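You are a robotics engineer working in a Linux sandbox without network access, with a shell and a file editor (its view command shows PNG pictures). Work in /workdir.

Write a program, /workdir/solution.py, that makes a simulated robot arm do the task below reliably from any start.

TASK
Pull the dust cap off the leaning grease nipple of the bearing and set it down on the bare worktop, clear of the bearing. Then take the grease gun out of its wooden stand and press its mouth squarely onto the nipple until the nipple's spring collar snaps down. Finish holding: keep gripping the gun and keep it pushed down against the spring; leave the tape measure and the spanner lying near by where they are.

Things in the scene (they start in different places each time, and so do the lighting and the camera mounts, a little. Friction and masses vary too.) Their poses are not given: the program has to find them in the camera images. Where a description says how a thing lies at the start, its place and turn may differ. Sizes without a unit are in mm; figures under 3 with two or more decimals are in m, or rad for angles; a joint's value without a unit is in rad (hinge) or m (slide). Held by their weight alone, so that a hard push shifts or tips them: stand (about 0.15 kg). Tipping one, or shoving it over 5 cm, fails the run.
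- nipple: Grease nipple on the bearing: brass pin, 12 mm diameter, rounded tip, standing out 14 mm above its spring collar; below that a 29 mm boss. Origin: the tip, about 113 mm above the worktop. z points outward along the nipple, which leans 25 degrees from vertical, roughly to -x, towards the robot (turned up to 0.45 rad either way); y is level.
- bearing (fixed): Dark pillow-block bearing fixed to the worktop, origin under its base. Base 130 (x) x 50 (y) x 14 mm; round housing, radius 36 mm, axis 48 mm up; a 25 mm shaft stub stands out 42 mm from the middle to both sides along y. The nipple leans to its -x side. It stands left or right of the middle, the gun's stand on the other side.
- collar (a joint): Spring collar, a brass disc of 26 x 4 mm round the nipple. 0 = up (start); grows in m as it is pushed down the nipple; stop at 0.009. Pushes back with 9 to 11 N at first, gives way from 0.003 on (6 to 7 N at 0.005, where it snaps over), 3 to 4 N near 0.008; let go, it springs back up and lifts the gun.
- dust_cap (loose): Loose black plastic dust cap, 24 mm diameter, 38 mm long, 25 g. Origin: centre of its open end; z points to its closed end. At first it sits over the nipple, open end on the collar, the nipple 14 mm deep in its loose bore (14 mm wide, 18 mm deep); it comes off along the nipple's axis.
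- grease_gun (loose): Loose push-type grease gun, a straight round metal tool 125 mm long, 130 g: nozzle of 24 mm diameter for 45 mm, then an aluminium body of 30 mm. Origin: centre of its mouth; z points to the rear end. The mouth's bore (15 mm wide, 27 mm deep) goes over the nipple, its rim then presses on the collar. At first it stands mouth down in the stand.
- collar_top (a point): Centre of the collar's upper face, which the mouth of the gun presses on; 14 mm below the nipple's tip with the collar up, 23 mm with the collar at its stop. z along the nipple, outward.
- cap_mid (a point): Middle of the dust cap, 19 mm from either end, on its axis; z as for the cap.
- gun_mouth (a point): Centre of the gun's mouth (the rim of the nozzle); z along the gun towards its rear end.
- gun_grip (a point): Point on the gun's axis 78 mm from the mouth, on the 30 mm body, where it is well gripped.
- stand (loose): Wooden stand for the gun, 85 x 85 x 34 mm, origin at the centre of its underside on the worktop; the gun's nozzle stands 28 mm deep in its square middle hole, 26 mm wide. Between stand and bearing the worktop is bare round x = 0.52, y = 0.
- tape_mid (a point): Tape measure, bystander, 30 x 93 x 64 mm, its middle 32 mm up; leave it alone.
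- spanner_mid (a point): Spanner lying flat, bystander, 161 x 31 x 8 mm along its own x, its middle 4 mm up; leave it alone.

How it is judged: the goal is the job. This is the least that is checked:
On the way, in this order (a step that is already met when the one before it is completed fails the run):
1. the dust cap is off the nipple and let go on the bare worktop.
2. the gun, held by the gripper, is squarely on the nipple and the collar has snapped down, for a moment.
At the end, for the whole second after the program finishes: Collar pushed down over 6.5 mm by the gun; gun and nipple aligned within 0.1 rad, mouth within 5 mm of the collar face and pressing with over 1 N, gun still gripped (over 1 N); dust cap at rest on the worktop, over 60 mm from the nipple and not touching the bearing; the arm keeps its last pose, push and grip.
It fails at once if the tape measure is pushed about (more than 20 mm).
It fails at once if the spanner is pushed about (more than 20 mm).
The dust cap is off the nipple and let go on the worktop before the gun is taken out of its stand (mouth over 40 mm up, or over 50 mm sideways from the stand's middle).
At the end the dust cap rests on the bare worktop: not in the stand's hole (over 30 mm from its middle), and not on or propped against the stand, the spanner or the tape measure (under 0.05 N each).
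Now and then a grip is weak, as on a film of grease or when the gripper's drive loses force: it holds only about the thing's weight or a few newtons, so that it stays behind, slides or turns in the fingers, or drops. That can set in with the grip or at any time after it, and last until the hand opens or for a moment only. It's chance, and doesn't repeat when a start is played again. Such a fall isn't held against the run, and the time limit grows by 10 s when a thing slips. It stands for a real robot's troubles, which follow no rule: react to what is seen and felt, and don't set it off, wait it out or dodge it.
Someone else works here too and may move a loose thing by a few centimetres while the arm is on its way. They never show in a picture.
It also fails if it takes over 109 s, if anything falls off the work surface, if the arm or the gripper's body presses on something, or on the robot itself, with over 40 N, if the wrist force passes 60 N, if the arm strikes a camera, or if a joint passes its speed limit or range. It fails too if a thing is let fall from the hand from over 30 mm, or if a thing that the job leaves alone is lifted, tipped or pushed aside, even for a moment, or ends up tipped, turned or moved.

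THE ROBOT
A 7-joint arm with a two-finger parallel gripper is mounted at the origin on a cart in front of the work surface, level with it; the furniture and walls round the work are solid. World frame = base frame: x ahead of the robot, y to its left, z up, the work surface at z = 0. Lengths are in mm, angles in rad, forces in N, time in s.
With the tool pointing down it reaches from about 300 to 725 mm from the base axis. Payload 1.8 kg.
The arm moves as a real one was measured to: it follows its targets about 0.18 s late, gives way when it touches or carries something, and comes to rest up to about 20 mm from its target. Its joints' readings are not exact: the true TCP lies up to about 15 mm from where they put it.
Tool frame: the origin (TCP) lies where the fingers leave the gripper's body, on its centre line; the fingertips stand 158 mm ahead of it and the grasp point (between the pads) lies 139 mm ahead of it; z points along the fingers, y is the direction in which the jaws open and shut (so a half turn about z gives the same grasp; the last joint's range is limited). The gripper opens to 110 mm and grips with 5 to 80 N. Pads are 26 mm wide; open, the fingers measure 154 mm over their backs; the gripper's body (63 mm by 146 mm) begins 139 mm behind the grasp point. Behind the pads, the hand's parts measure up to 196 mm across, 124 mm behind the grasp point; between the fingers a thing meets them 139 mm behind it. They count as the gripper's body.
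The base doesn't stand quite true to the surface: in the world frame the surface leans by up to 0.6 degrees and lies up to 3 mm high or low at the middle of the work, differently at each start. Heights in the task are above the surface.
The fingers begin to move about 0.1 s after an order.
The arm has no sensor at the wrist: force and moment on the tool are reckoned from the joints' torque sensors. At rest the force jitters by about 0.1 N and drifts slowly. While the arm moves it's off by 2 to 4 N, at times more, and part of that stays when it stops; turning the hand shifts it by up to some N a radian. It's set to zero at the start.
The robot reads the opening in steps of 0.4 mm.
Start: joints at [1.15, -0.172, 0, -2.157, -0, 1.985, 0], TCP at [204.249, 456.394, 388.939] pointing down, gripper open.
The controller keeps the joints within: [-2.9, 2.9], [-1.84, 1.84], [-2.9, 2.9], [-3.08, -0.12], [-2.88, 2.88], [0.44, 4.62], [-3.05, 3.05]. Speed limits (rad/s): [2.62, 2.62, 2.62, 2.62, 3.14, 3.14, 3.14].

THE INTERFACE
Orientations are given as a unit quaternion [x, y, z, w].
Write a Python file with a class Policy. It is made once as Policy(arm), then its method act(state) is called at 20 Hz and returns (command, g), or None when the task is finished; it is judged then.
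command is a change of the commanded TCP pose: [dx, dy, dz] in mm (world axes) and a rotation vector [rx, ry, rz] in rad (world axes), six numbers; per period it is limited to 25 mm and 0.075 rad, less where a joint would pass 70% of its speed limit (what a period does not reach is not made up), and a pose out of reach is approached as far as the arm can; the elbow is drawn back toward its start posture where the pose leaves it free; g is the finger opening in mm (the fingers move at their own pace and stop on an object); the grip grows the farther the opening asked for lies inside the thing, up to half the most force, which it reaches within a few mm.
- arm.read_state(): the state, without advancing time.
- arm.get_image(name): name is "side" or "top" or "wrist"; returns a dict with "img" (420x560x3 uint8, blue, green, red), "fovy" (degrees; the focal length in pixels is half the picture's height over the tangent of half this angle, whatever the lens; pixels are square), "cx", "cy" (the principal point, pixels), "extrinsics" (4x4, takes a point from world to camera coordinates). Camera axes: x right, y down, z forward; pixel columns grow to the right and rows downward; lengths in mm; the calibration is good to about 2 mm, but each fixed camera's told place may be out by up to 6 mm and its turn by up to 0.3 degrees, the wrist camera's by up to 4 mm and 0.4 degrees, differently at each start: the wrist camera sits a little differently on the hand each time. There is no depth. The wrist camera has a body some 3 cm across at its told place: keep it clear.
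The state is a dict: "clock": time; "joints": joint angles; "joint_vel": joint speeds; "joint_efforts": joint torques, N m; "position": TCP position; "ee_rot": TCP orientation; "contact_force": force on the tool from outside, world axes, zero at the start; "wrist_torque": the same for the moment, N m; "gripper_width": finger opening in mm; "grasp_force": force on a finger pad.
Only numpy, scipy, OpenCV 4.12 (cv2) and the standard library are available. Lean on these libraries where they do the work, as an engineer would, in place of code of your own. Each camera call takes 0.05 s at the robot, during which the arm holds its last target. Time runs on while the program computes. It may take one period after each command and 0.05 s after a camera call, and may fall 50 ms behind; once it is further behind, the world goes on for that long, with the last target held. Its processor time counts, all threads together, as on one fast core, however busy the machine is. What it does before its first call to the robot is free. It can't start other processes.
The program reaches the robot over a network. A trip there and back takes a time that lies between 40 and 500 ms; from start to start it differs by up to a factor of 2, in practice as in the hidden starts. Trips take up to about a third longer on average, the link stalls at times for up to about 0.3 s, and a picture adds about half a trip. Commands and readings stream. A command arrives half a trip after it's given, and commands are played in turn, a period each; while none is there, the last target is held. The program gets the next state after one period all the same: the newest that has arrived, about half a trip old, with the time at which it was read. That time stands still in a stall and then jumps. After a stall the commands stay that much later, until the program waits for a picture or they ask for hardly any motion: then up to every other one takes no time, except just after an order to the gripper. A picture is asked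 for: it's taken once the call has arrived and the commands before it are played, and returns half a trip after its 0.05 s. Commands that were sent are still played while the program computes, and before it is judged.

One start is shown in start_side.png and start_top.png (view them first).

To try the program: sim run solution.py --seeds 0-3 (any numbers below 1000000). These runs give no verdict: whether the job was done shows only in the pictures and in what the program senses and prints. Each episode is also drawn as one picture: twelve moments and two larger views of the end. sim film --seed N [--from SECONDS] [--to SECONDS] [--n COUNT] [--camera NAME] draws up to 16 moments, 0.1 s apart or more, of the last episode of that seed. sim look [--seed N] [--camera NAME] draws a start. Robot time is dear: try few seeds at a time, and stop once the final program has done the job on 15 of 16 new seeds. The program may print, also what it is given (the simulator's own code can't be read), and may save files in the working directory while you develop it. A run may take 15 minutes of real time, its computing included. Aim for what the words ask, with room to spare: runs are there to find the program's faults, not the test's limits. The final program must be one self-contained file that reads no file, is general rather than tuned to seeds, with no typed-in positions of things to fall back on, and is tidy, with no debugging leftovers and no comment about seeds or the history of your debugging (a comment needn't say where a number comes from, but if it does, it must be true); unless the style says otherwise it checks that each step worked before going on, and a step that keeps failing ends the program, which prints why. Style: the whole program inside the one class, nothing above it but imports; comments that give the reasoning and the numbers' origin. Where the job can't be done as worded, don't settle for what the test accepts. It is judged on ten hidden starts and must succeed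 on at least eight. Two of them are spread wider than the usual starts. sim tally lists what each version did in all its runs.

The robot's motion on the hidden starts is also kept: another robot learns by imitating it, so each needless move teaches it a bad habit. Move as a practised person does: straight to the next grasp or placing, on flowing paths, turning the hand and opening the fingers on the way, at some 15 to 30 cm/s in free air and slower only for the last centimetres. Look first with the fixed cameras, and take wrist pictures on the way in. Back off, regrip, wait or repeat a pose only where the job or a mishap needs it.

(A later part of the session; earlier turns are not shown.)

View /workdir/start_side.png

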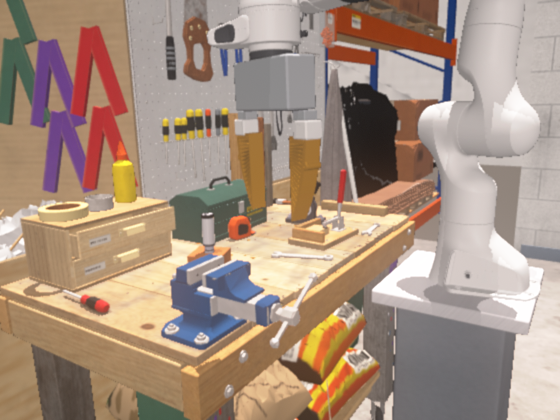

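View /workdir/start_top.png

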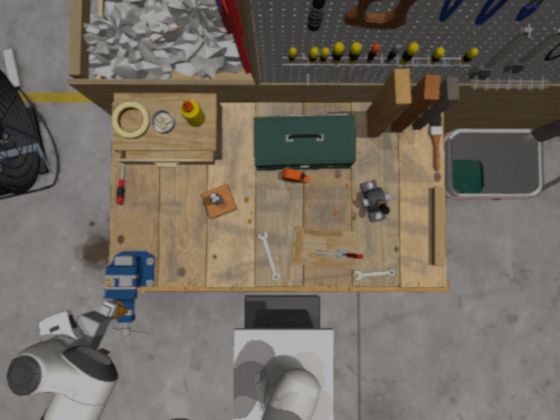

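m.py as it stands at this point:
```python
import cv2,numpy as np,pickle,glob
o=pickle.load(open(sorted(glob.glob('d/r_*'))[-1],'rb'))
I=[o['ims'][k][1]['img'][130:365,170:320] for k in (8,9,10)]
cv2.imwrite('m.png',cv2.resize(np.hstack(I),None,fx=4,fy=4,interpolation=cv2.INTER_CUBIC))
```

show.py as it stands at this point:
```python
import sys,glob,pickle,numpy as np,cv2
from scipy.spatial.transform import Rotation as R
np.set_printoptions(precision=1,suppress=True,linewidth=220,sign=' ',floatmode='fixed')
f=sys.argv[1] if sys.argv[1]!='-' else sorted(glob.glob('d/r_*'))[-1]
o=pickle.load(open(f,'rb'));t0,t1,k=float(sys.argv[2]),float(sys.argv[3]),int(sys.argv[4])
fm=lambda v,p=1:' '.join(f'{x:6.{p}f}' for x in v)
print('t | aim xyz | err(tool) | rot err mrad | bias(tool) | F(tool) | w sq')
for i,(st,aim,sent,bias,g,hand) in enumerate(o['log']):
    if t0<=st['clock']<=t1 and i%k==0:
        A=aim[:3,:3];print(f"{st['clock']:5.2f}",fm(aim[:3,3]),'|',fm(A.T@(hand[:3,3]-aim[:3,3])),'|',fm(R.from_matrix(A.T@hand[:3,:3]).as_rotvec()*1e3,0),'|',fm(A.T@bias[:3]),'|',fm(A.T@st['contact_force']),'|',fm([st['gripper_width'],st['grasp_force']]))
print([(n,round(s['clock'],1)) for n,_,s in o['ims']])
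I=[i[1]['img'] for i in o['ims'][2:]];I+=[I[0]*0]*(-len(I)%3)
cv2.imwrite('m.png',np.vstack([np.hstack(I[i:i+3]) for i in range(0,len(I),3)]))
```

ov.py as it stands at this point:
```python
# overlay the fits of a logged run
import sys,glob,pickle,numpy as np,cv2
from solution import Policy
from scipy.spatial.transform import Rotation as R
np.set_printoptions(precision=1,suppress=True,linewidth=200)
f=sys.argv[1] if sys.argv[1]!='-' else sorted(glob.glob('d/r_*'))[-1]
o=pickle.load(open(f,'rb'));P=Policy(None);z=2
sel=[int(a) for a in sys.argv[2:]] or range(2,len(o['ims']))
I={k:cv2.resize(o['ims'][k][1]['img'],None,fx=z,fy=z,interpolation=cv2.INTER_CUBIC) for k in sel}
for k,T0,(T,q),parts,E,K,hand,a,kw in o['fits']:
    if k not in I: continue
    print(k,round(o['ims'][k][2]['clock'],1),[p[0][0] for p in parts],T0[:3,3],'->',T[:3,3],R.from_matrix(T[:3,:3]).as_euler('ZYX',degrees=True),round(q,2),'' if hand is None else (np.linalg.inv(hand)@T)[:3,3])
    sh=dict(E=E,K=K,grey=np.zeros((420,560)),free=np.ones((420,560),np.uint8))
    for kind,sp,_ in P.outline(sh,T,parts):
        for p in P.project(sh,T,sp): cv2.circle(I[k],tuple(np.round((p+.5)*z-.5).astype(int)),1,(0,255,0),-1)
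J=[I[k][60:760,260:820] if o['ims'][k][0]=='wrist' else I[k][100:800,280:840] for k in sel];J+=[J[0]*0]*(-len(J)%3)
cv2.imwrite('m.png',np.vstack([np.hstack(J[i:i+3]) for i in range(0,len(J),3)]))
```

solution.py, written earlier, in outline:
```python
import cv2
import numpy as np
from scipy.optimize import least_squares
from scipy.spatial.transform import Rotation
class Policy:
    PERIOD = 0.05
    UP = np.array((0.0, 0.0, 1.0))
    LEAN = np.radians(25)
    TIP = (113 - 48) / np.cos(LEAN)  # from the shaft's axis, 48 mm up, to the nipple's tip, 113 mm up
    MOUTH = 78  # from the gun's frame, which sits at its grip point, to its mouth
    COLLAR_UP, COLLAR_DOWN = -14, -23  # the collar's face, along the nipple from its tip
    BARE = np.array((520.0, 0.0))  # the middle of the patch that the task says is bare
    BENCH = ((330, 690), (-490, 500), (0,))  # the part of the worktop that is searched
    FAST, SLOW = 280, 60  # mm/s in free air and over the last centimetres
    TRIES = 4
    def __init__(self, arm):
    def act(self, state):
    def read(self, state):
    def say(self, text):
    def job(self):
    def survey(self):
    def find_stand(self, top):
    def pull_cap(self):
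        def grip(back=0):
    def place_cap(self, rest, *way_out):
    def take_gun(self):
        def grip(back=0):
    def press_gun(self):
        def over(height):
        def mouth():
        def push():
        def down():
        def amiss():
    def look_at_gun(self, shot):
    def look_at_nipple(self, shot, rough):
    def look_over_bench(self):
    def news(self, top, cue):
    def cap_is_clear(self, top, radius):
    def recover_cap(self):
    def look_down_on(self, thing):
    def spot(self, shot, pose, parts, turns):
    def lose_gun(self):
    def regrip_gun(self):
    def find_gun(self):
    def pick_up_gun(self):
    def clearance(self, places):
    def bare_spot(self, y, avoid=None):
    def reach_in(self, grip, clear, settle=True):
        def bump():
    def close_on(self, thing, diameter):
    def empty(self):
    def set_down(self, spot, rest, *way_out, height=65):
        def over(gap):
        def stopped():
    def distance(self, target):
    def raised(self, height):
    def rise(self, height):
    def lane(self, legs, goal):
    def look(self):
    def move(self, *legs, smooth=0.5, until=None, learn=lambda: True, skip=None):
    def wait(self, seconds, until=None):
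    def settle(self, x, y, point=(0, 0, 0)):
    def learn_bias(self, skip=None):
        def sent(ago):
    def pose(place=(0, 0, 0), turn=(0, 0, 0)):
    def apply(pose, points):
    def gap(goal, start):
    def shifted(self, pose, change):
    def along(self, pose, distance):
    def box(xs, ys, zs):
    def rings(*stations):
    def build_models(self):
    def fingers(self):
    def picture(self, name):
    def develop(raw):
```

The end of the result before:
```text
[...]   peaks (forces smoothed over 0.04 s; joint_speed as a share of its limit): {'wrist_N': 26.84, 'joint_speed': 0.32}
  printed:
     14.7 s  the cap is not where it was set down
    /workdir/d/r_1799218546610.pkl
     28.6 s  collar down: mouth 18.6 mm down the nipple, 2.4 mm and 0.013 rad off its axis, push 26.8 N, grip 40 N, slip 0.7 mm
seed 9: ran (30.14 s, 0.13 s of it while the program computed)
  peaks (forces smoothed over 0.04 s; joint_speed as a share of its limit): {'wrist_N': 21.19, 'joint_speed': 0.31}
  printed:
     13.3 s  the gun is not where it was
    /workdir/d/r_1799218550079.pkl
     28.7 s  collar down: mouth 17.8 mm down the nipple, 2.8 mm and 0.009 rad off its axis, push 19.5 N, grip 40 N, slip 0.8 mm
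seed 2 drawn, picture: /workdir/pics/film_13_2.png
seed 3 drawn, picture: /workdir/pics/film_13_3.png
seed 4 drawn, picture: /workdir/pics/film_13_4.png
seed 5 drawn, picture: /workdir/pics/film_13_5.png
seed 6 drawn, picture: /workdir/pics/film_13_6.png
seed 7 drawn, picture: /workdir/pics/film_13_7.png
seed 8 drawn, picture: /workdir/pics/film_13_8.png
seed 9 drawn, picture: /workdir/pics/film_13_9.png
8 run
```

```bash
cd /workdir; cat > m.py <<'E'
import cv2,numpy as np,pickle,glob
rows=[]
for n in ('452027','449580','473750','502802','546610'):
    o=pickle.load(open(glob.glob(f'd/r_*{n}.pkl')[0],'rb'))
    T=[i[1]['img'][120:300,170:420] for i in o['ims'] if i[0]=='top'][:3];T+=[T[0]*0]*(3-len(T))
    W=[i[1]['img'] for i in o['ims'] if i[0]=='wrist']
    rows.append(np.hstack([cv2.resize(t,None,fx=1.75,fy=1.75,interpolation=cv2.INTER_CUBIC) for t in T]+[cv2.resize(W[min(4,len(W)-1)],(420,315))]))
cv2.imwrite('m.png',np.vstack(rows))
E
python3 m.py
```

View /workdir/m.png

View /workdir/pics/film_13_3.png

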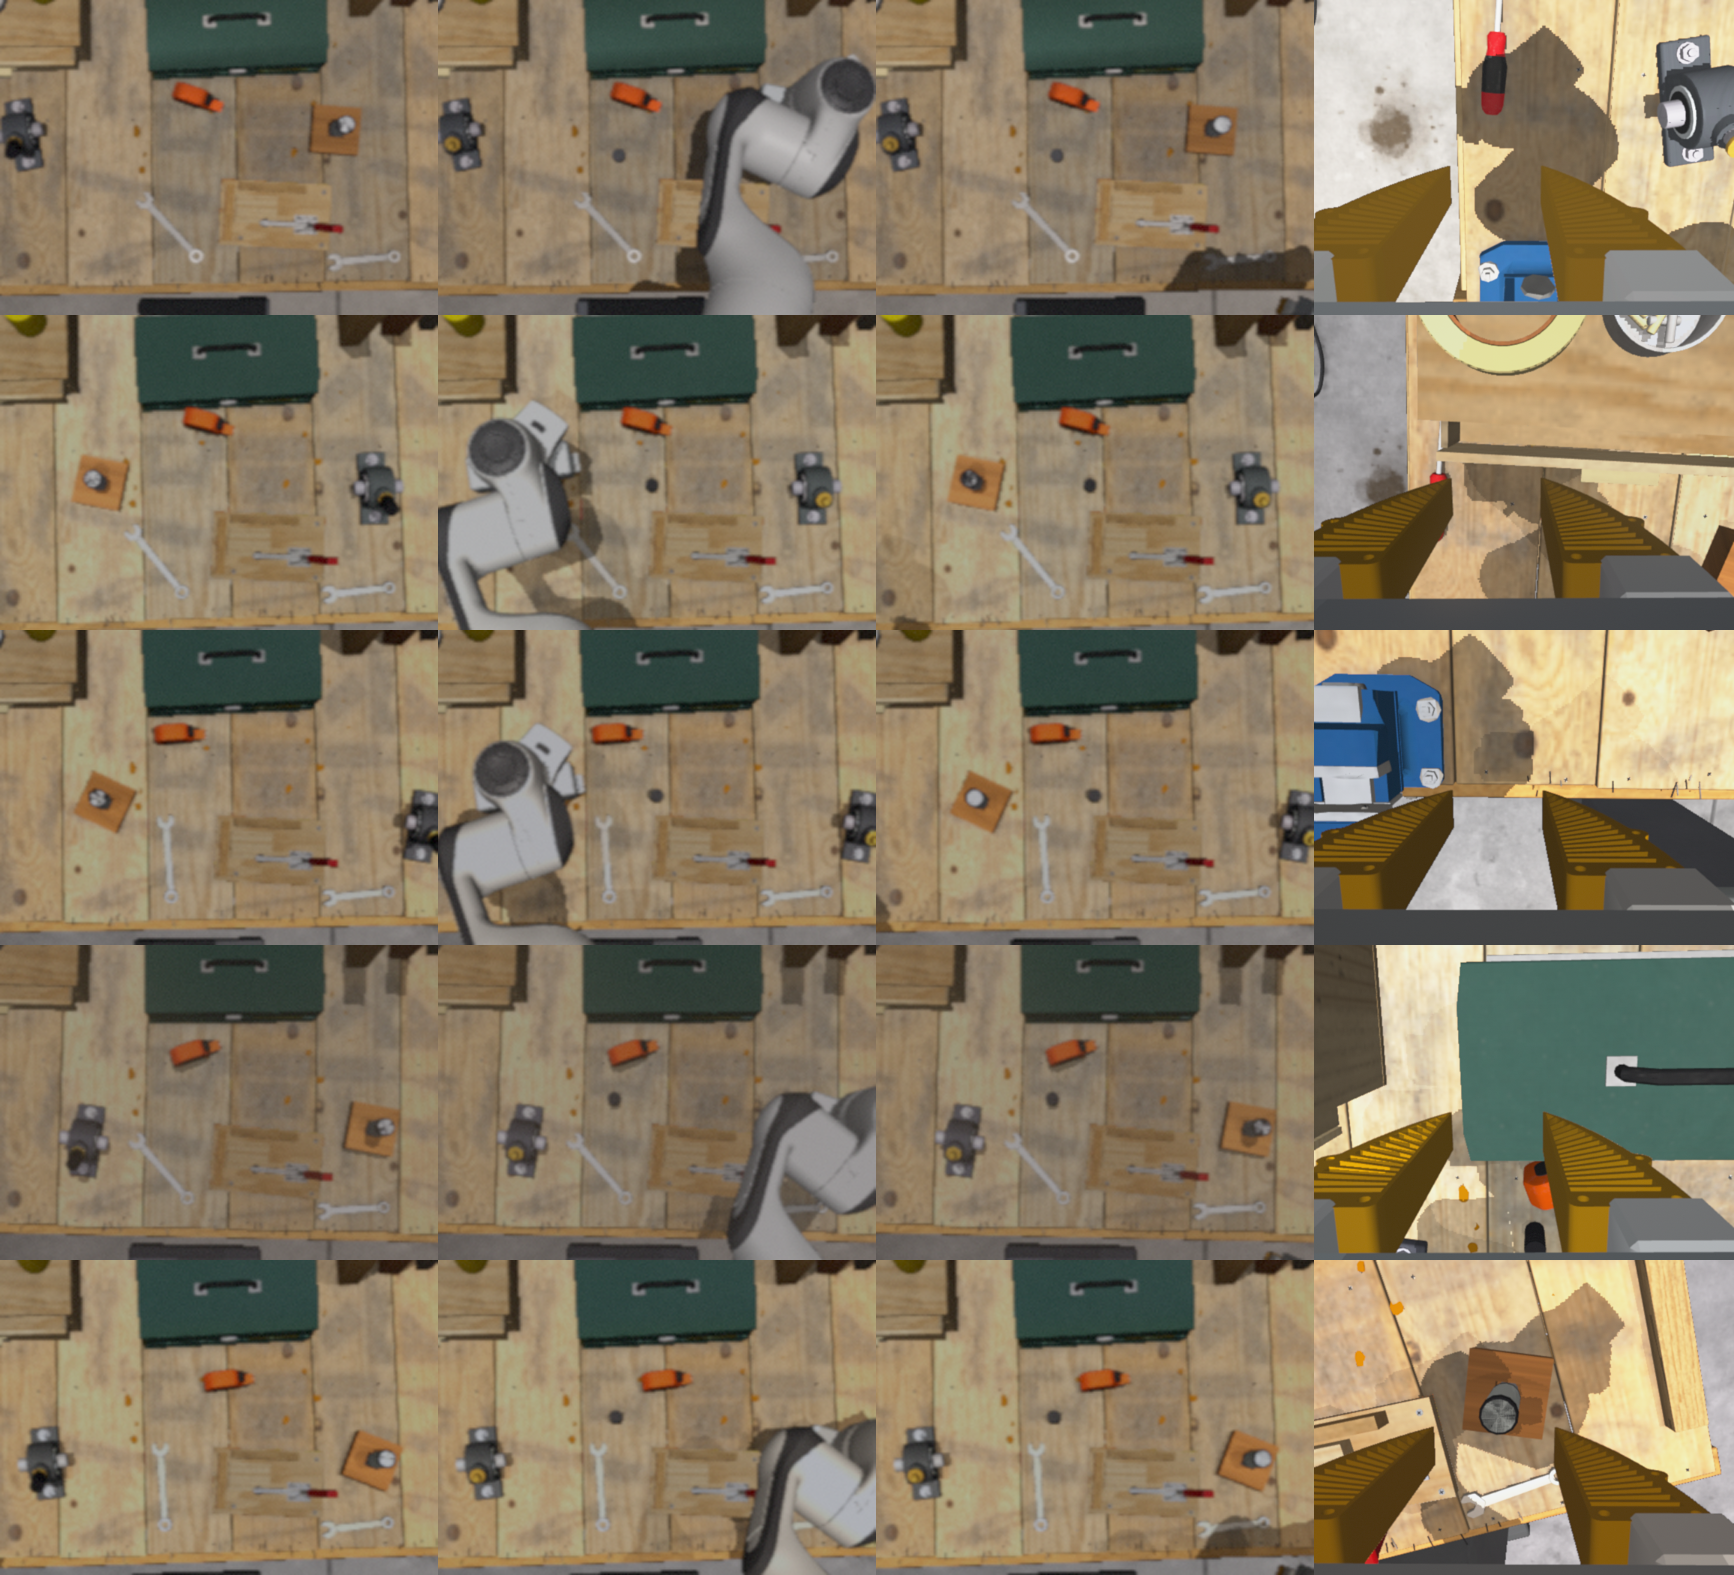

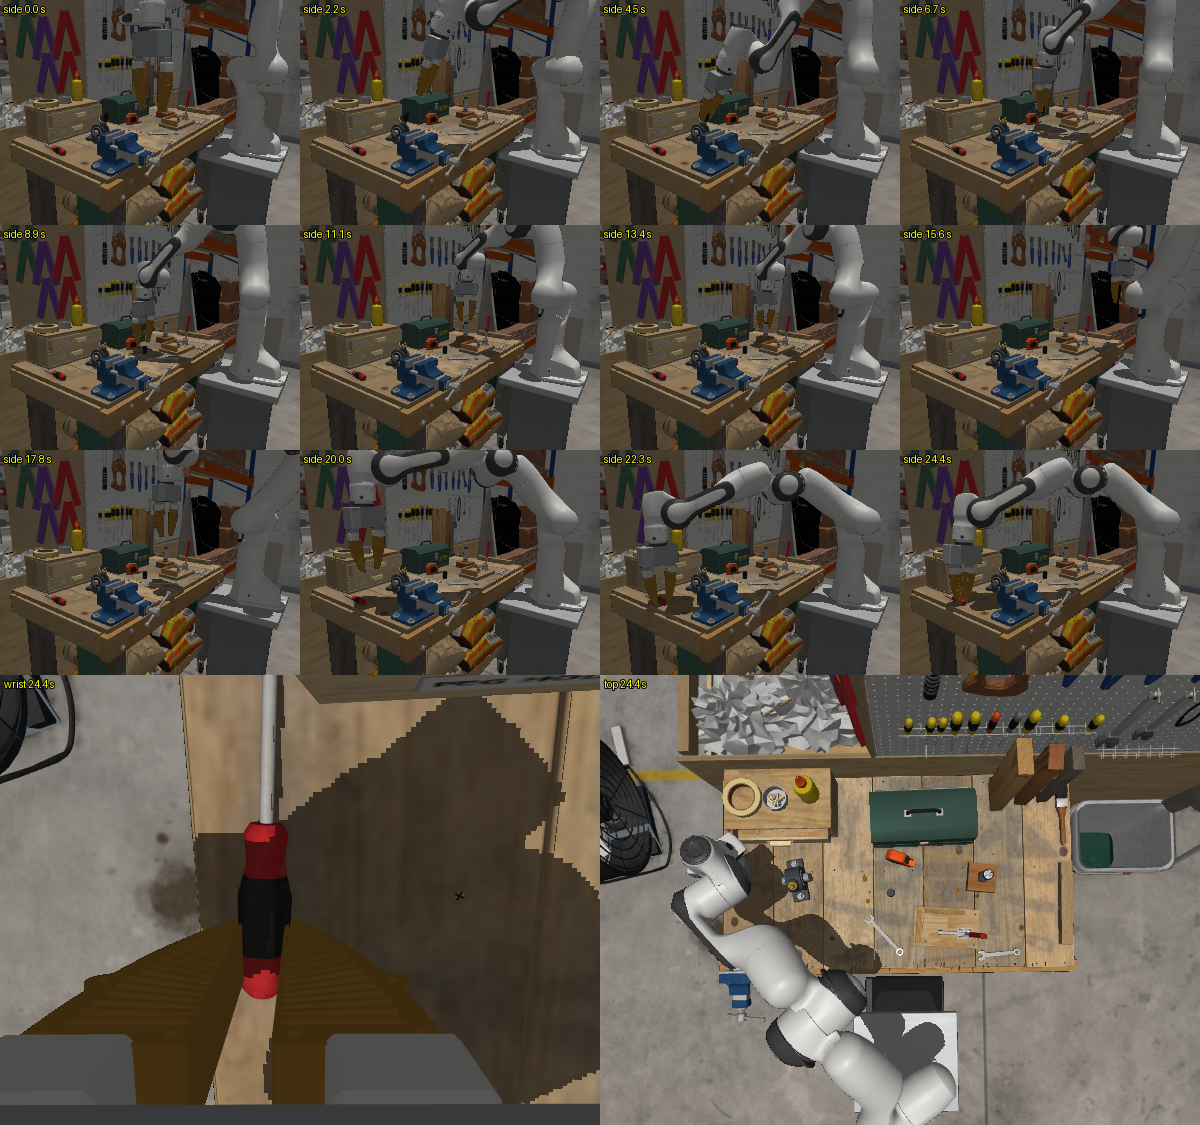

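```bash
cd /workdir; python3 show.py d/r_1799218538568.pkl 18 30 2;  python3 ov.py d/r_1799218538568.pkl; python3 ov.py d/r_1799218546610.pkl;  python3 ov.py d/r_1799218465335.pkl; python3 ov.py d/r_1799218550079.pkl
```

View /workdir/m.png

```text
t | aim xyz | err(tool) | rot err mrad | bias(tool) | F(tool) | w sq
18.04  496.8 -125.4  237.5 |   43.6 -105.4   29.6 |    -28   -120     36 |    4.0    1.4   -4.9 |   -1.4    2.0   -0.3 |   27.6   40.0
18.13  493.4 -152.9  240.6 |   43.0 -107.8   30.5 |    -26   -122     37 |    4.1    1.4   -4.8 |   -2.2    1.9    0.7 |   27.6   40.0
18.24  488.7 -180.3  243.1 |   42.2 -105.5   30.6 |    -24   -121     36 |    4.2    1.4   -4.7 |   -0.8    2.7   -0.5 |   27.6   40.0
18.35  482.1 -207.2  244.8 |   43.4 -102.3   30.6 |    -21   -119     35 |    4.3    1.5   -4.6 |   -1.3    2.7   -0.9 |   27.6   40.0
18.45  474.1 -233.9  245.9 |   47.1 -100.5   31.1 |    -18   -118     34 |    4.3    1.5   -4.6 |   -1.8    2.1    1.1 |   27.6   40.0
18.54  465.6 -260.5  246.8 |   52.1 -101.5   32.3 |    -16   -120     35 |    4.4    1.5   -4.5 |   -1.1    3.0   -1.4 |   27.6   40.0
18.65  457.1 -287.0  247.5 |   55.1  -99.1   33.2 |    -14   -117     34 |    4.5    1.5   -4.4 |   -1.5    1.6   -0.7 |   27.6   40.0
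18.71  450.0 -310.7  247.0 |   60.6 -106.3   35.5 |    -13   -123     36 |    4.6    1.6   -4.3 |   -0.4    2.3    0.1 |   27.6   40.0
18.85  446.6 -326.9  243.1 |   49.4  -89.4   27.5 |     -8   -104     31 |    4.7    1.6   -4.2 |   -1.1    2.6    1.3 |   27.6   40.0
18.94  446.9 -333.8  237.3 |   39.3  -76.9   16.7 |     -4    -88     27 |    4.7    1.6   -4.2 |   -2.8    3.2    0.4 |   27.6   40.0
19.05  448.5 -334.8  232.7 |   25.0  -55.9    3.1 |     -3    -56     20 |    4.7    1.6   -4.2 |   -2.6    3.0    0.3 |   27.6   40.0
19.16  449.1 -334.7  231.2 |   11.7  -33.7   -7.0 |     -6    -22     15 |    4.7    1.6   -4.2 |   -3.6    2.7   -0.2 |   27.6   40.0
19.22  449.3 -334.7  230.9 |   -6.5   -6.2    3.5 |      4     -2      8 |    9.9    6.8   -7.6 |   -1.3    3.4   -0.6 |   27.6   40.0
19.70  451.0 -334.3  227.3 |   -5.1   -7.0    2.1 |      7     -6      6 |    9.7    7.4   -8.2 |   -2.5    1.2   -0.1 |   27.6   40.0
19.79  454.9 -333.3  218.8 |   -4.5   -7.0   -6.8 |      7     -4      5 |    9.5    7.7   -8.6 |   -2.6    1.3    0.2 |   27.6   40.0
19.88  459.0 -332.3  209.7 |   -4.7   -6.4  -17.3 |      6     -2      6 |    9.3    7.8   -9.0 |   -2.3    1.4    0.2 |   27.6   40.0
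19.96  462.2 -331.5  202.9 |   -4.4   -5.1  -25.9 |      4      0      6 |    9.1    7.6   -9.2 |   -3.7    1.1    0.1 |   27.6   40.0
20.09  464.7 -330.9  197.4 |   -0.8   -1.6  -34.4 |     -1      8      3 |    8.8    7.2   -9.1 |   -0.8    2.1   -1.4 |   27.6   40.0
20.18  466.7 -330.4  193.0 |    1.1   -1.5  -37.2 |      0     13      2 |    8.1    7.0   -8.7 |   -0.9    2.6   -1.5 |   27.6   40.0
20.30  467.4 -330.2  191.3 |    2.6   -1.4  -31.4 |      2     14      1 |    8.2    7.6   -9.3 |   -1.2    1.7   -0.2 |   27.6   40.0
20.40  467.6 -330.1  191.0 |   -0.8   -1.0    0.3 |      6     -8     -0 |    8.9    8.7   -9.8 |   -2.1    2.4   -1.2 |   27.6   40.0
20.86  468.5 -329.8  189.2 |   -1.8   -0.5   -1.3 |      6    -10      1 |    9.0    8.5   -9.8 |   -1.5    1.7   -1.6 |   27.6   40.0
20.94  469.7 -329.4  186.5 |   -2.2    0.2   -4.7 |      5    -10      1 |    9.2    8.3   -9.8 |   -1.7    2.0   -1.1 |   27.6   40.0
21.05  471.0 -328.9  183.8 |   -2.4    1.0   -8.0 |      4    -10      2 |    9.5    8.2   -9.8 |   -2.4    1.8   -1.2 |   27.6   40.0
21.15  472.3 -328.4  181.1 |   -1.2    1.8  -11.4 |      3     -5      2 |    9.4    7.8   -9.8 |   -2.5    2.9   -1.9 |   27.6   40.0
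21.25  473.5 -328.0  178.5 |    0.2    2.2  -14.5 |      2     -1      2 |    9.0    7.5   -9.8 |   -2.4    2.9   -2.0 |   27.6   40.0
21.37  474.8 -327.5  175.8 |    1.6    2.3  -16.5 |      1      2      1 |    8.5    7.4   -9.8 |   -2.5    2.8   -1.2 |   27.6   40.0
21.44  476.1 -327.1  173.0 |    2.3    2.3  -18.2 |      1      3      1 |    8.0    7.3   -9.7 |   -1.9    2.4   -2.2 |   27.6   40.0
21.55  477.7 -326.6  169.5 |    2.8    2.1  -19.1 |      1      3      0 |    7.5    7.3   -9.7 |   -1.8    2.0   -1.2 |   27.6   40.0
21.65  479.6 -326.1  165.5 |    2.8    1.8  -20.3 |      2      2     -0 |    7.2    7.2   -9.7 |   -2.2    1.6   -0.1 |   27.6   40.0
21.77  481.4 -325.7  161.4 |    2.5    1.7  -20.8 |      2      0     -1 |    7.0    7.2   -9.7 |   -1.7    1.9    0.2 |   27.6   40.0
21.85  483.3 -325.2  157.3 |    2.3    1.8  -22.6 |      2      0     -1 |    7.0    7.2   -9.7 |   -0.9    1.7   -0.3 |   27.6   40.0
21.96  485.1 -324.7  153.3 |    2.3    1.8  -23.5 |      2      1     -1 |    7.0    7.2   -9.7 |   -0.9    2.6    0.4 |   27.6   40.0
22.02  487.0 -324.3  149.2 |    2.4    1.8  -25.7 |      2      2     -1 |    7.0    7.2   -9.7 |   -1.3    0.8  -10.0 |   27.6   40.0
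22.16  488.7 -323.8  145.4 |    2.3    2.0  -29.7 |      3      5     -1 |    7.0    7.2   -9.7 |   -3.6   -1.5  -10.8 |   27.6   40.0
22.26  489.3 -323.7  144.1 |    2.0    1.9  -31.0 |      4      8     -1 |    7.0    7.2   -9.7 |   -3.7   -0.7  -10.9 |   27.6   40.0
22.37  489.3 -323.7  144.1 |    1.8    1.9  -30.8 |      4     11     -1 |    7.0    7.2   -9.7 |   -3.7   -0.2  -11.6 |   27.6   40.0
22.44  489.3 -323.7  144.1 |    1.8    1.8  -30.2 |      4     12     -1 |    7.0    7.2   -9.7 |   -3.4   -0.7  -12.0 |   27.6   40.0
22.56  489.3 -323.7  144.1 |    1.7    1.7  -26.7 |      3     14     -1 |    7.0    7.2   -9.7 |   -3.7   -0.5   -9.4 |   27.6   40.0
22.67  489.3 -323.7  144.1 |    2.8    2.0  -22.1 |      1     15     -2 |    7.0    7.2   -9.7 |   -3.4   -6.7  -19.1 |   27.6   40.0
22.76  489.3 -323.7  144.1 |    2.8    1.9  -22.2 |      1     16     -2 |    7.0    7.2   -9.7 |   -3.2   -5.1  -17.3 |   27.6   40.0
22.87  489.3 -323.7  144.1 |    2.8    1.9  -22.2 |      1     16     -2 |    7.0    7.2   -9.7 |   -3.3   -4.9  -17.3 |   27.6   40.0
22.96  489.3 -323.7  144.1 |    2.8    1.9  -22.2 |      1     15     -2 |    7.0    7.2   -9.7 |   -3.5   -4.8  -17.4 |   27.6   40.0
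23.06  489.3 -323.7  144.1 |    2.8    1.9  -22.2 |      1     15     -2 |    7.0    7.2   -9.7 |   -3.5   -4.8  -17.5 |   27.6   40.0
23.16  489.4 -323.6  143.8 |    2.8    1.9  -22.6 |      0     15     -2 |    7.0    7.2   -9.7 |   -3.4   -4.8  -17.3 |   27.6   40.0
23.23  490.1 -323.5  142.4 |    2.8    1.9  -24.1 |      0     15     -2 |    7.0    7.2   -9.7 |   -3.4   -4.8  -17.2 |   27.6   40.0
23.36  490.7 -323.3  141.1 |    2.8    1.9  -25.6 |      0     15     -2 |    7.0    7.2   -9.7 |   -3.5   -4.7  -17.1 |   27.6   40.0
23.46  491.3 -323.2  139.7 |    2.7    1.9  -27.1 |      0     15     -2 |    7.0    7.2   -9.7 |   -3.6   -4.9  -17.1 |   27.6   40.0
23.53  491.9 -323.0  138.3 |    2.7    1.9  -28.6 |      0     15     -2 |    7.0    7.2   -9.7 |   -3.7   -4.9  -17.0 |   27.6   40.0
23.66  492.5 -322.9  137.0 |    2.7    1.9  -30.1 |      0     15     -2 |    7.0    7.2   -9.7 |   -3.6   -4.6  -17.4 |   27.6   40.0
23.76  493.1 -322.7  135.6 |    2.7    1.8  -31.6 |      0     15     -2 |    7.0    7.2   -9.7 |   -3.6   -4.5  -17.8 |   27.6   40.0
23.86  493.8 -322.5  134.3 |    2.6    1.8  -33.0 |      0     16     -2 |    7.0    7.2   -9.7 |   -4.0   -4.6  -18.5 |   27.6   40.0
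23.95  494.4 -322.4  132.9 |    2.6    1.8  -34.5 |      1     17     -2 |    7.0    7.2   -9.7 |   -4.5   -4.9  -19.3 |   27.6   40.0
24.07  495.0 -322.2  131.6 |    2.5    1.8  -36.0 |      1     17     -2 |    7.0    7.2   -9.7 |   -5.1   -5.0  -20.4 |   27.6   40.0
[('top', 0.2), ('wrist', 0.6), ('wrist', 4.8), ('wrist', 14.0), ('wrist', 15.6), ('top', 16.1), ('wrist', 19.6), ('wrist', 20.8), ('wrist', 24.5)]
2 4.8 ['g', 'g', 'g', 'y', 'd'] [ 503.  -320.1  112.2] -> [ 500.9 -321.   108.7] [ 16.  -25.3  -0.5] 0.86 [-7.4 20.5 96.9]
3 14.0 ['o', 'g', 'g', 'd'] [540.7 170.9  84. ] -> [541.5 170.2  89.4] [ 5.6 -1.  -0.4] 1.0 [ 8.  11.1 95.2]
4 15.6 ['o', 'g', 'g', 'd'] [540.2 172.   89.4] -> [540.3 172.3  89.5] [ 5.8 -1.  -0.4] 0.97 [-2.7  1.1  4.3]
6 19.6 ['g', 'g', 'd'] [ 436.8 -333.2  229.1] -> [ 436.7 -333.2  229.8] [ 15.4 -25.8  -0.5] 0.87 [-3.7 -0.1  0. ]
6 19.6 ['g', 'g', 'g', 'y'] [ 500.9 -321.   108.7] -> [ 501.3 -321.5  108.2] [ 16.1 -25.1  -0.7] 0.92 [  5.2   4.8 137.8]
7 20.8 ['g', 'g', 'd'] [ 463.1 -330.1  194.2] -> [ 463.  -330.1  194.2] [ 16.1 -24.8  -0.4] 0.9 [-3.8 -0.1 -0. ]
7 20.8 ['g', 'g', 'g', 'y'] [ 501.3 -321.5  108.2] -> [ 501.2 -320.7  109.1] [ 16.2 -25.1  -0.9] 0.91 [-2.1  1.  93.7]
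8 24.5 ['g', 'g', 'd'] [ 480.1 -327.8  163.8] -> [ 479.7 -328.   164.1] [ 16.4 -25.3  -0.8] 0.81 [-3.9 -0.1 -0.5]
2 3.4 ['g', 'g', 'g', 'y', 'd'] [433.4 262.2 112.4] -> [432.5 264.7 111.6] [  5.3 -26.   -0.2] 0.88 [ 14.   -5.1 105.4]
3 11.7 ['o', 'g', 'g', 'd'] [ 441.1 -327.5   84. ] -> [ 441.9 -328.    86.5] [-23.8  -0.2  -1.2] 1.0 [  6.   11.9 100.2]
4 13.3 ['o', 'g', 'g', 'd'] [ 442.5 -326.2   86.5] -> [ 443.  -325.7   86.9] [-23.5  -0.2  -1.2] 0.97 [-1.5 -4.6  2.5]
7 19.1 ['o', 'g', 'g', 'd'] [ 442.2 -328.3   86.9] -> [ 442.1 -328.    86.6] [-23.7  -0.1  -1.7] 1.0 [14.   2.  97.6]
8 20.8 ['o', 'g', 'g', 'd'] [ 443.  -325.3   86.6] -> [ 443.2 -325.6   86.8] [-23.5  -0.2  -1.6] 0.97 [-1.1 -2.8  5.9]
9 25.2 ['g', 'g', 'd'] [369.4 259.7 232.1] -> [369.  259.6 232.4] [  5.1 -25.7  -1.1] 0.84 [-1.7  0.1  1.1]
9 25.2 ['g', 'g', 'g', 'y'] [434.2 263.3 111.6] -> [434.  263.  112.5] [  5.4 -25.9  -0.3] 0.94 [  5.3  -0.5 137.3]
10 26.6 ['g', 'g', 'd'] [392.  260.1 192. ] -> [392.  260.2 192. ] [  5.5 -25.6  -0.2] 0.89 [-1.8  0.1  1.1]
10 26.6 ['g', 'g', 'g', 'y'] [434.  263.  112.5] -> [432.7 264.2 112.9] [  5.5 -25.8  -0.4] 0.94 [ 1.4 -0.8 90.1]
11 28.6 ['g', 'g', 'd'] [409.8 264.4 167.1] -> [409.2 264.5 167.6] [  5.7 -25.2  -1. ] 0.75 [-2.1  0.   0.5]
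2 5.2 ['g', 'g', 'g', 'y', 'd'] [ 499.5 -373.   113.6] -> [ 499.2 -373.1  108.6] [-15.8 -25.7  -0.3] 0.87 [10.1 16.3 94.8]
3 13.1 ['o', 'g', 'g', 'd'] [523.7 107.2  84. ] -> [523.4 107.2  86.4] [ 7.7 -0.7 -0.5] 0.98 [ -2.6   6.9 101. ]
4 14.7 ['o', 'g', 'g', 'd'] [522.2 109.   86.4] -> [522.2 109.5  86.4] [ 7.9 -0.8 -0.5] 0.96 [-0.6  0.1  4.1]
6 18.8 ['g', 'g', 'd'] [ 437.4 -354.   230.9] -> [ 437.3 -354.1  231.3] [-16.7 -25.4   0.5] 0.84 [-2.2  0.1  0.4]
6 18.8 ['g', 'g', 'g', 'y'] [ 500.3 -375.   108.6] -> [ 499.5 -374.2  108.6] [-15.7 -25.5  -0.5] 0.91 [  7.1   3.1 139.1]
7 20.2 ['g', 'g', 'd'] [ 458.3 -356.8  191.3] -> [ 458.2 -356.7  191. ] [-15.9 -25.4  -0. ] 0.88 [-2.5  0.   0.5]
7 20.2 ['g', 'g', 'g', 'y'] [ 499.5 -374.2  108.6] -> [ 499.9 -373.3  108.9] [-15.6 -25.5  -0.6] 0.92 [ 4.2  4.8 93.8]
8 23.0 ['g', 'g', 'd'] [ 478.5 -367.6  163.5] -> [ 478.1 -367.5  163.9] [-15.7 -25.1  -0.3] 0.78 [-2.7  0.   0. ]
9 25.1 ['g', 'g', 'd'] [ 459.5 -370.4  229.3] -> [ 459.5 -370.3  229.2] [-14.4 -27.3  -1.5] 0.72 [-2.6 -0.   0.1]
9 25.1 ['g', 'g', 'g', 'y'] [ 499.9 -373.3  108.9] -> [ 499.3 -373.7  109.1] [-15.6 -25.4  -0.7] 0.94 [-23.3  -9.9 124.6]
10 26.4 ['g', 'g', 'd'] [ 449.4 -355.5  194.8] -> [ 449.5 -355.5  194.8] [-15.4 -24.   -0.4] 0.86 [-2.6 -0.1  0.1]
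10 26.4 ['g', 'g', 'g', 'y'] [ 499.3 -373.7  109.1] -> [ 499.7 -373.5  109.5] [-15.6 -25.4  -0.7] 0.97 [10.9  3.1 99.8]
11 30.2 ['g', 'g', 'd'] [ 478.6 -366.5  163.6] -> [ 478.4 -366.4  163.9] [-15.6 -25.2  -0.4] 0.76 [-2.7 -0.1 -0.1]
2 5.0 ['g', 'g', 'g', 'y', 'd'] [ 514.9 -290.6  113.5] -> [ 514.5 -293.3  111.7] [ -6.9 -25.3  -0.9] 0.82 [ 9.  18.5 98.1]
3 13.3 ['o', 'g', 'g', 'd'] [549.4 283.8  84. ] -> [549.6 283.8  84.8] [-18.   -0.9  -0.4] 1.0 [  5.4   8.9 100.7]
4 16.0 ['o', 'g', 'g', 'd'] [547.6 291.1  84. ] -> [545.8 292.6  84. ] [-16.   0.   0.] 0.91 
5 18.2 ['o', 'g', 'g', 'd'] [549.2 283.8  84. ] -> [549.5 284.   85.3] [-17.9  -0.9  -0.4] 1.0 [14.   6.  98.4]
6 19.9 ['o', 'g', 'g', 'd'] [548.1 285.6  85.3] -> [547.6 285.7  85.6] [-17.9  -0.9  -0.5] 0.98 [-3.3 -1.5  5.5]
8 24.4 ['g', 'g', 'd'] [ 452.6 -282.3  234.4] -> [ 452.5 -282.4  234.8] [ -7.1 -24.7   0.6] 0.82 [-4.1  0.1  0.7]
8 24.4 ['g', 'g', 'g', 'y'] [ 514.3 -294.8  111.7] -> [ 514.1 -294.4  111.7] [ -6.8 -25.3  -1.2] 0.98 [  2.7   5.7 138.7]
9 25.8 ['g', 'g', 'd'] [ 474.1 -285.8  197.3] -> [ 474.1 -285.8  197.4] [ -6.8 -25.4  -0.9] 0.86 [-4.1  0.2  0.6]
9 25.8 ['g', 'g', 'g', 'y'] [ 514.1 -294.4  111.7] -> [ 514.1 -293.3  112.4] [ -6.5 -25.3  -1.4] 0.91 [-3.   1.4 94.8]
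10 28.7 ['g', 'g', 'd'] [ 492.3 -289.5  167.9] -> [ 491.6 -289.3  168.2] [ -6.6 -25.   -1. ] 0.73 [-4.6  0.1 -0. ]
```

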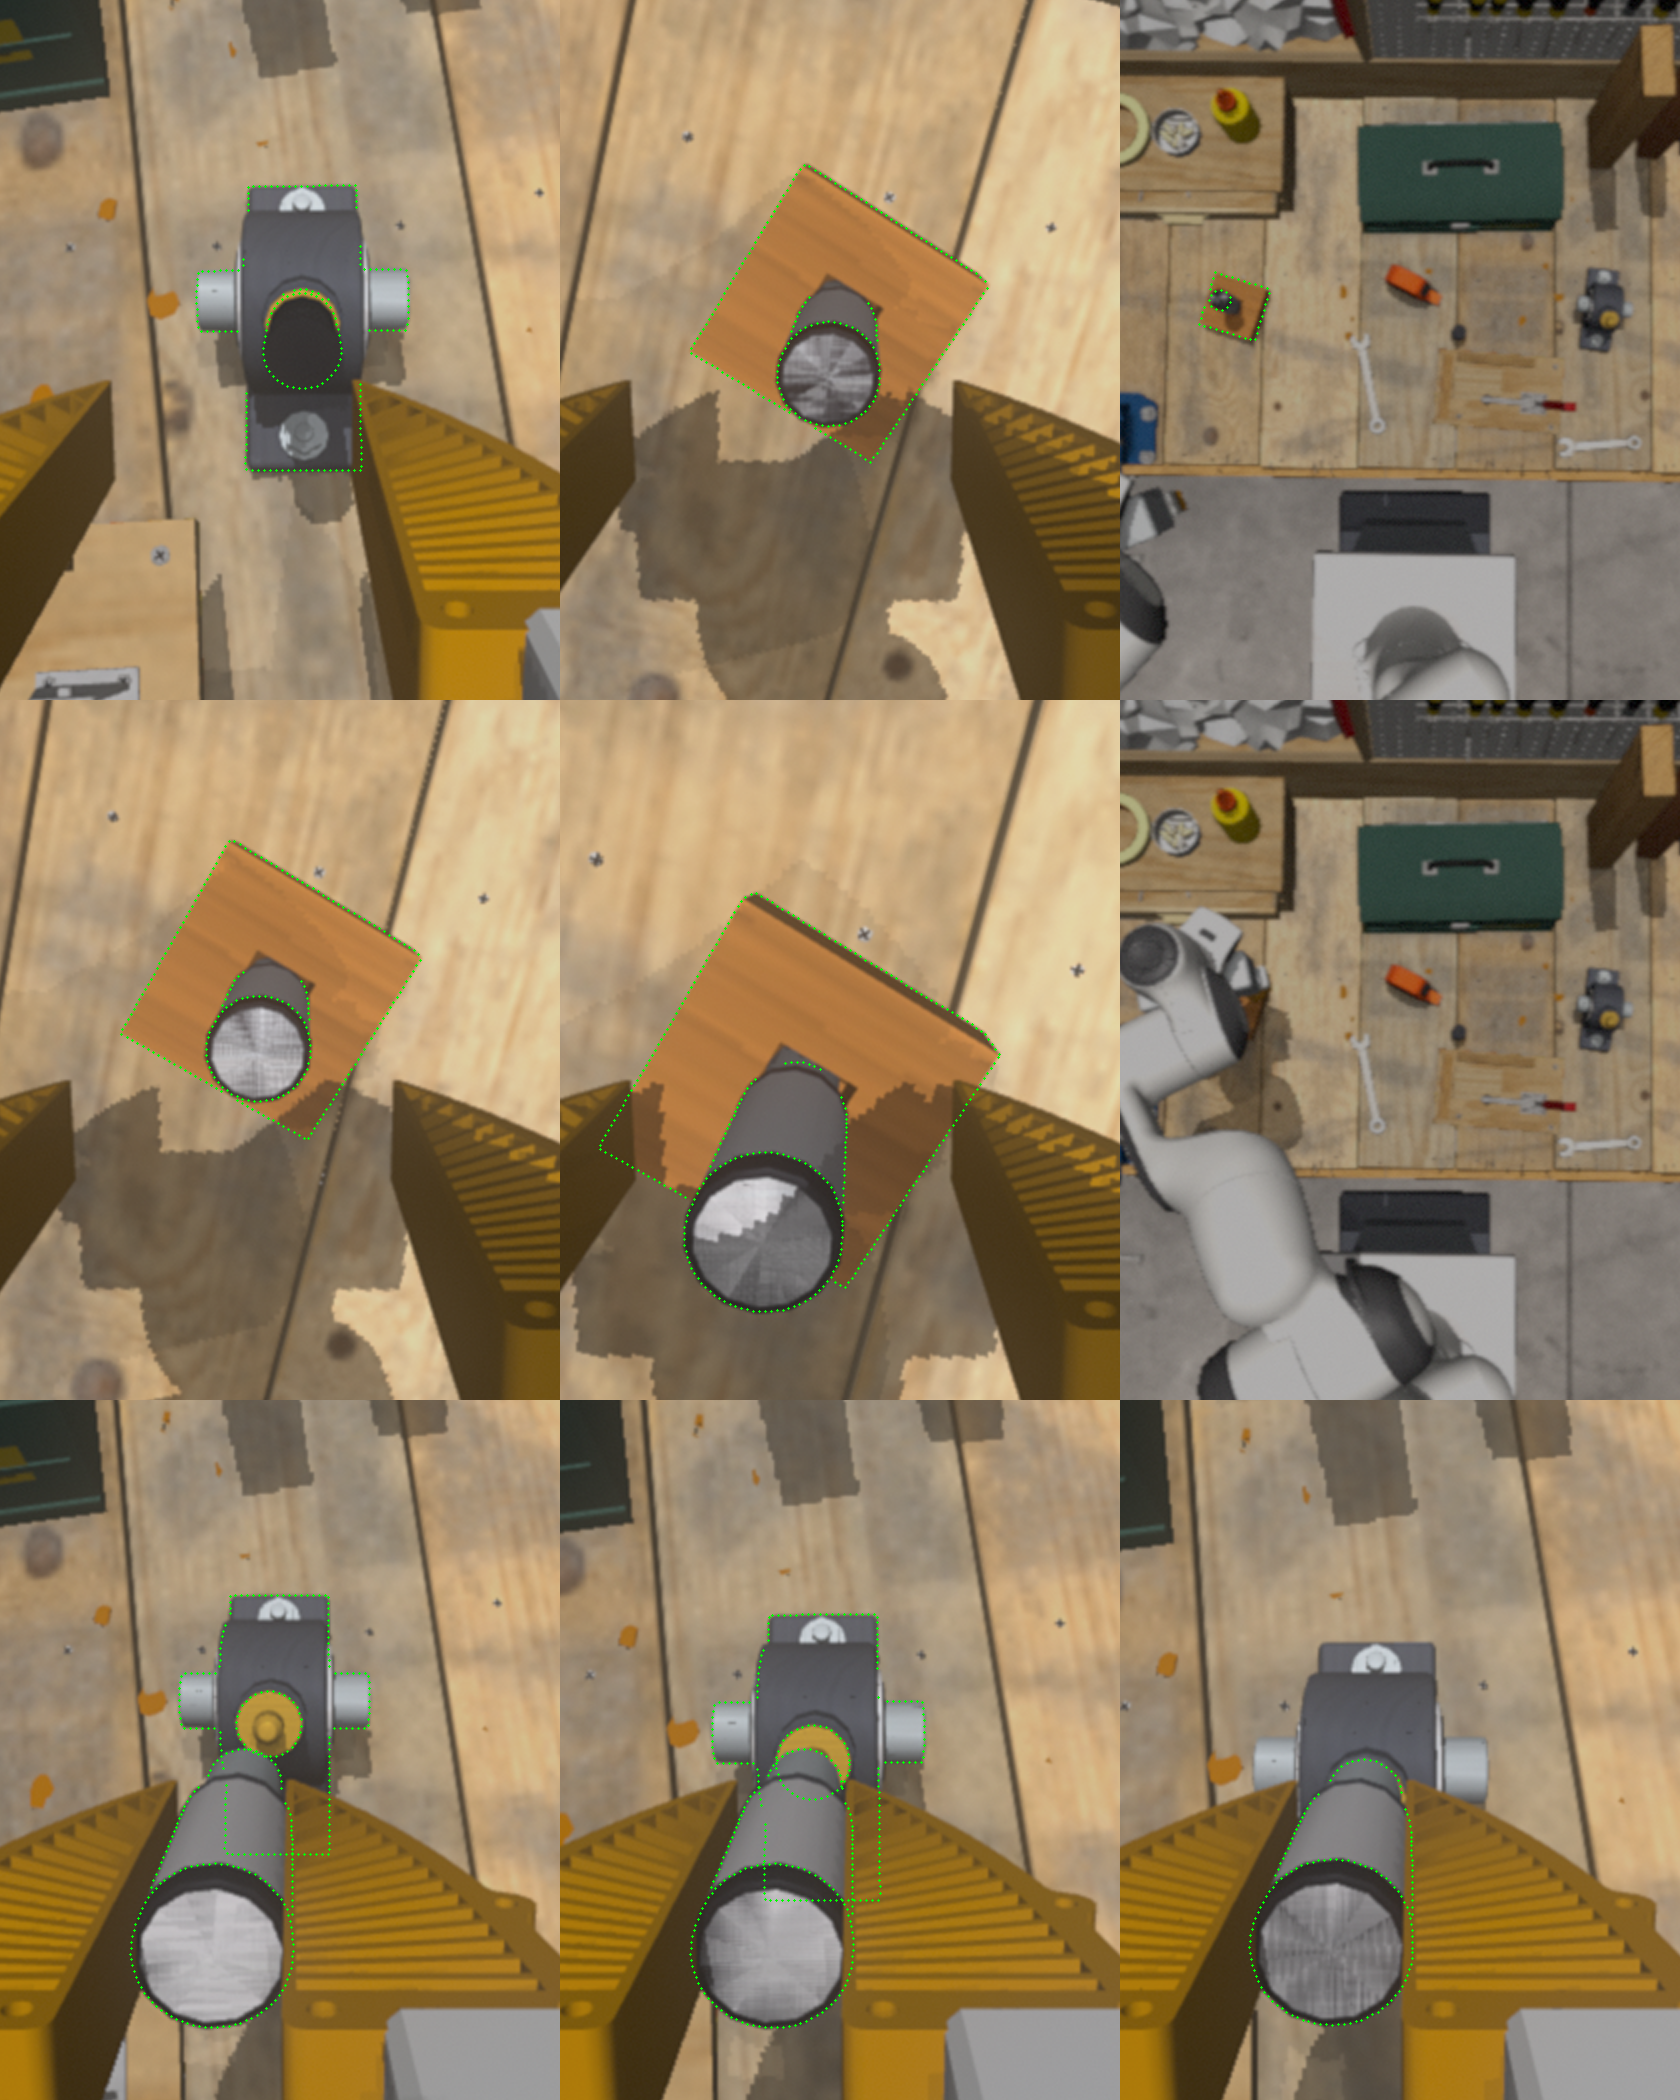

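```bash
cd /workdir; cat > t6.py <<'E'
import pickle,glob,numpy as np,cv2
from solution import Policy
np.set_printoptions(precision=2,suppress=True,linewidth=200)
P=Policy(None)
runs=[pickle.load(open(glob.glob(f'd/r_*{n}.pkl')[0],'rb')) for n in ('200932','538568','546610','465335','550079')]
def test(gamma=1,block=None,show=False):
  A=[]
  for o in runs:
    F=o['fits'];fin=F[-1];g=F[-3];b=F[-2];c=[f for f in F if len(f[3])==5 and f[6] is not None][0];s=[f for f in F if f[3][0][0]=='orange'][-1]
    def shot(f,load=None,n=0):
        sh=P.develop(o['ims'][f[0]][1]);sh['colour']=(sh['colour']/255)**gamma*255;sh['E']=f[4];sh['hand']=f[6];P.width=o['ims'][f[0]][2]['gripper_width']
        sh['free']=P.free_of(sh,P.fingers()[n:],load);return sh
    G,q=P.fit(shot(g,n=1),g[2][0],P.gun_whole,*g[7]);P.held=np.linalg.inv(g[6])@G
    sh=shot(b,P.gun_whole);parts=(block or P.block)+P.collar
    B,q2=P.fit(sh,b[2][0],parts,(5,5,10,.01,.01,.02),(8,4,3))
    C,q3=P.fit(shot(c),c[2][0],(block or P.block)+P.capped[3:],*c[7])
    S,q4=P.fit(shot(s),s[2][0],P.stand+P.gun_out,*s[7])
    m=P.apply(np.linalg.inv(B)@fin[6]@P.held,(0,0,-78));m2=P.apply(np.linalg.inv(C)@fin[6]@P.held,(0,0,-78))
    A.append(np.r_[m,m2,C[2,3]-113-S[2,3]+84,q,q2,q3])
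    if show:
      for kind,sp,n in P.outline(sh,B,parts):
        px=P.project(sh,B,sp);mk,cl=P.edges(sh,kind,px,n,3);d=((mk-px)*n).sum(1)
        print(kind,len(d),[round(np.median(d[cl&k]),2) if (cl&k).sum()>2 else None for k in (n[:,0]<-.8,n[:,0]>.8,n[:,1]<-.8,n[:,1]>.8)],end=' ; ')
      print()
  print(gamma,np.mean(A,0),np.std(A,0)[:7])
test(1,show=True);test(2.2,show=True);test(1.6)
E
python3 t6.py 2>&1 | sed 's/np.float64//g'
```

```text
grey 45 [(0.3), (0.68), (-0.25), None] ; grey 46 [(0.13), (0.01), (0.22), (-0.33)] ; grey 17 [(1.08), None, None, None] ; yellow 25 [(-0.21), (0.35), (-0.29), None] ; 
grey 42 [(0.06), (0.27), (-0.21), None] ; grey 46 [(-0.08), (-0.13), (0.06), (-0.88)] ; grey 12 [(1.44), None, None, None] ; yellow 19 [None, (0.21), (-0.38), None] ; 
grey 42 [(0.27), (0.28), (-0.05), None] ; grey 47 [(0.0), (0.06), (-0.1), (-0.97)] ; grey 11 [(1.31), None, None, None] ; yellow 19 [(-0.12), (0.44), (-0.09), None] ; 
grey 33 [(-0.09), (0.01), (-0.21), None] ; grey 46 [(-0.05), (0.21), (-0.08), (-0.38)] ; grey 14 [(1.32), None, None, None] ; yellow 30 [(0.08), (0.57), (-0.26), None] ; 
grey 41 [(0.39), (0.22), (-0.08), None] ; grey 46 [(-0.11), (-0.04), (-0.0), (-0.57)] ; grey 11 [(1.38), None, None, None] ; yellow 18 [None, (0.22), (-0.29), None] ; 
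1 [  4.66   0.01 -19.87   5.42  -0.28 -18.83  -4.73   0.87   0.94   0.87] [0.8  1.13 1.01 0.59 0.99 1.17 3.62]
grey 45 [(0.47), (0.66), (-0.17), None] ; grey 46 [(-0.04), (-0.14), (0.22), (-0.38)] ; grey 17 [(1.26), None, None, None] ; yellow 25 [(-0.44), (0.05), (-0.39), None] ; 
grey 42 [(0.16), (0.23), (-0.26), None] ; grey 47 [(-0.15), (-0.22), (0.15), (-1.03)] ; grey 12 [(1.49), None, None, None] ; yellow 19 [None, (0.03), (-0.38), None] ; 
grey 42 [(0.56), (0.57), (-0.03), None] ; grey 47 [(-0.01), (-0.08), (-0.06), (-0.97)] ; grey 11 [(1.45), None, None, None] ; yellow 19 [(-0.29), (0.26), (-0.18), None] ; 
grey 34 [(0.02), (0.11), (-0.11), None] ; grey 46 [(-0.06), (0.06), (0.4), (-0.24)] ; grey 14 [(1.49), None, None, None] ; yellow 30 [(-0.06), (0.34), (-0.34), None] ; 
grey 41 [(0.48), (0.23), (-0.04), None] ; grey 46 [(-0.2), (-0.05), (-0.0), (-0.5)] ; grey 11 [(1.45), None, None, None] ; yellow 19 [None, (0.06), (-0.34), None] ; 
2.2 [  4.9   -0.14 -19.08   5.51  -0.4  -18.6   -4.56   0.87   0.92   0.86] [0.76 1.13 0.97 0.53 1.03 1.13 3.66]
1.6 [  4.8   -0.1  -19.42   5.47  -0.38 -18.73  -4.63   0.88   0.94   0.86] [0.78 1.13 0.94 0.54 1.02 1.15 3.67]
```

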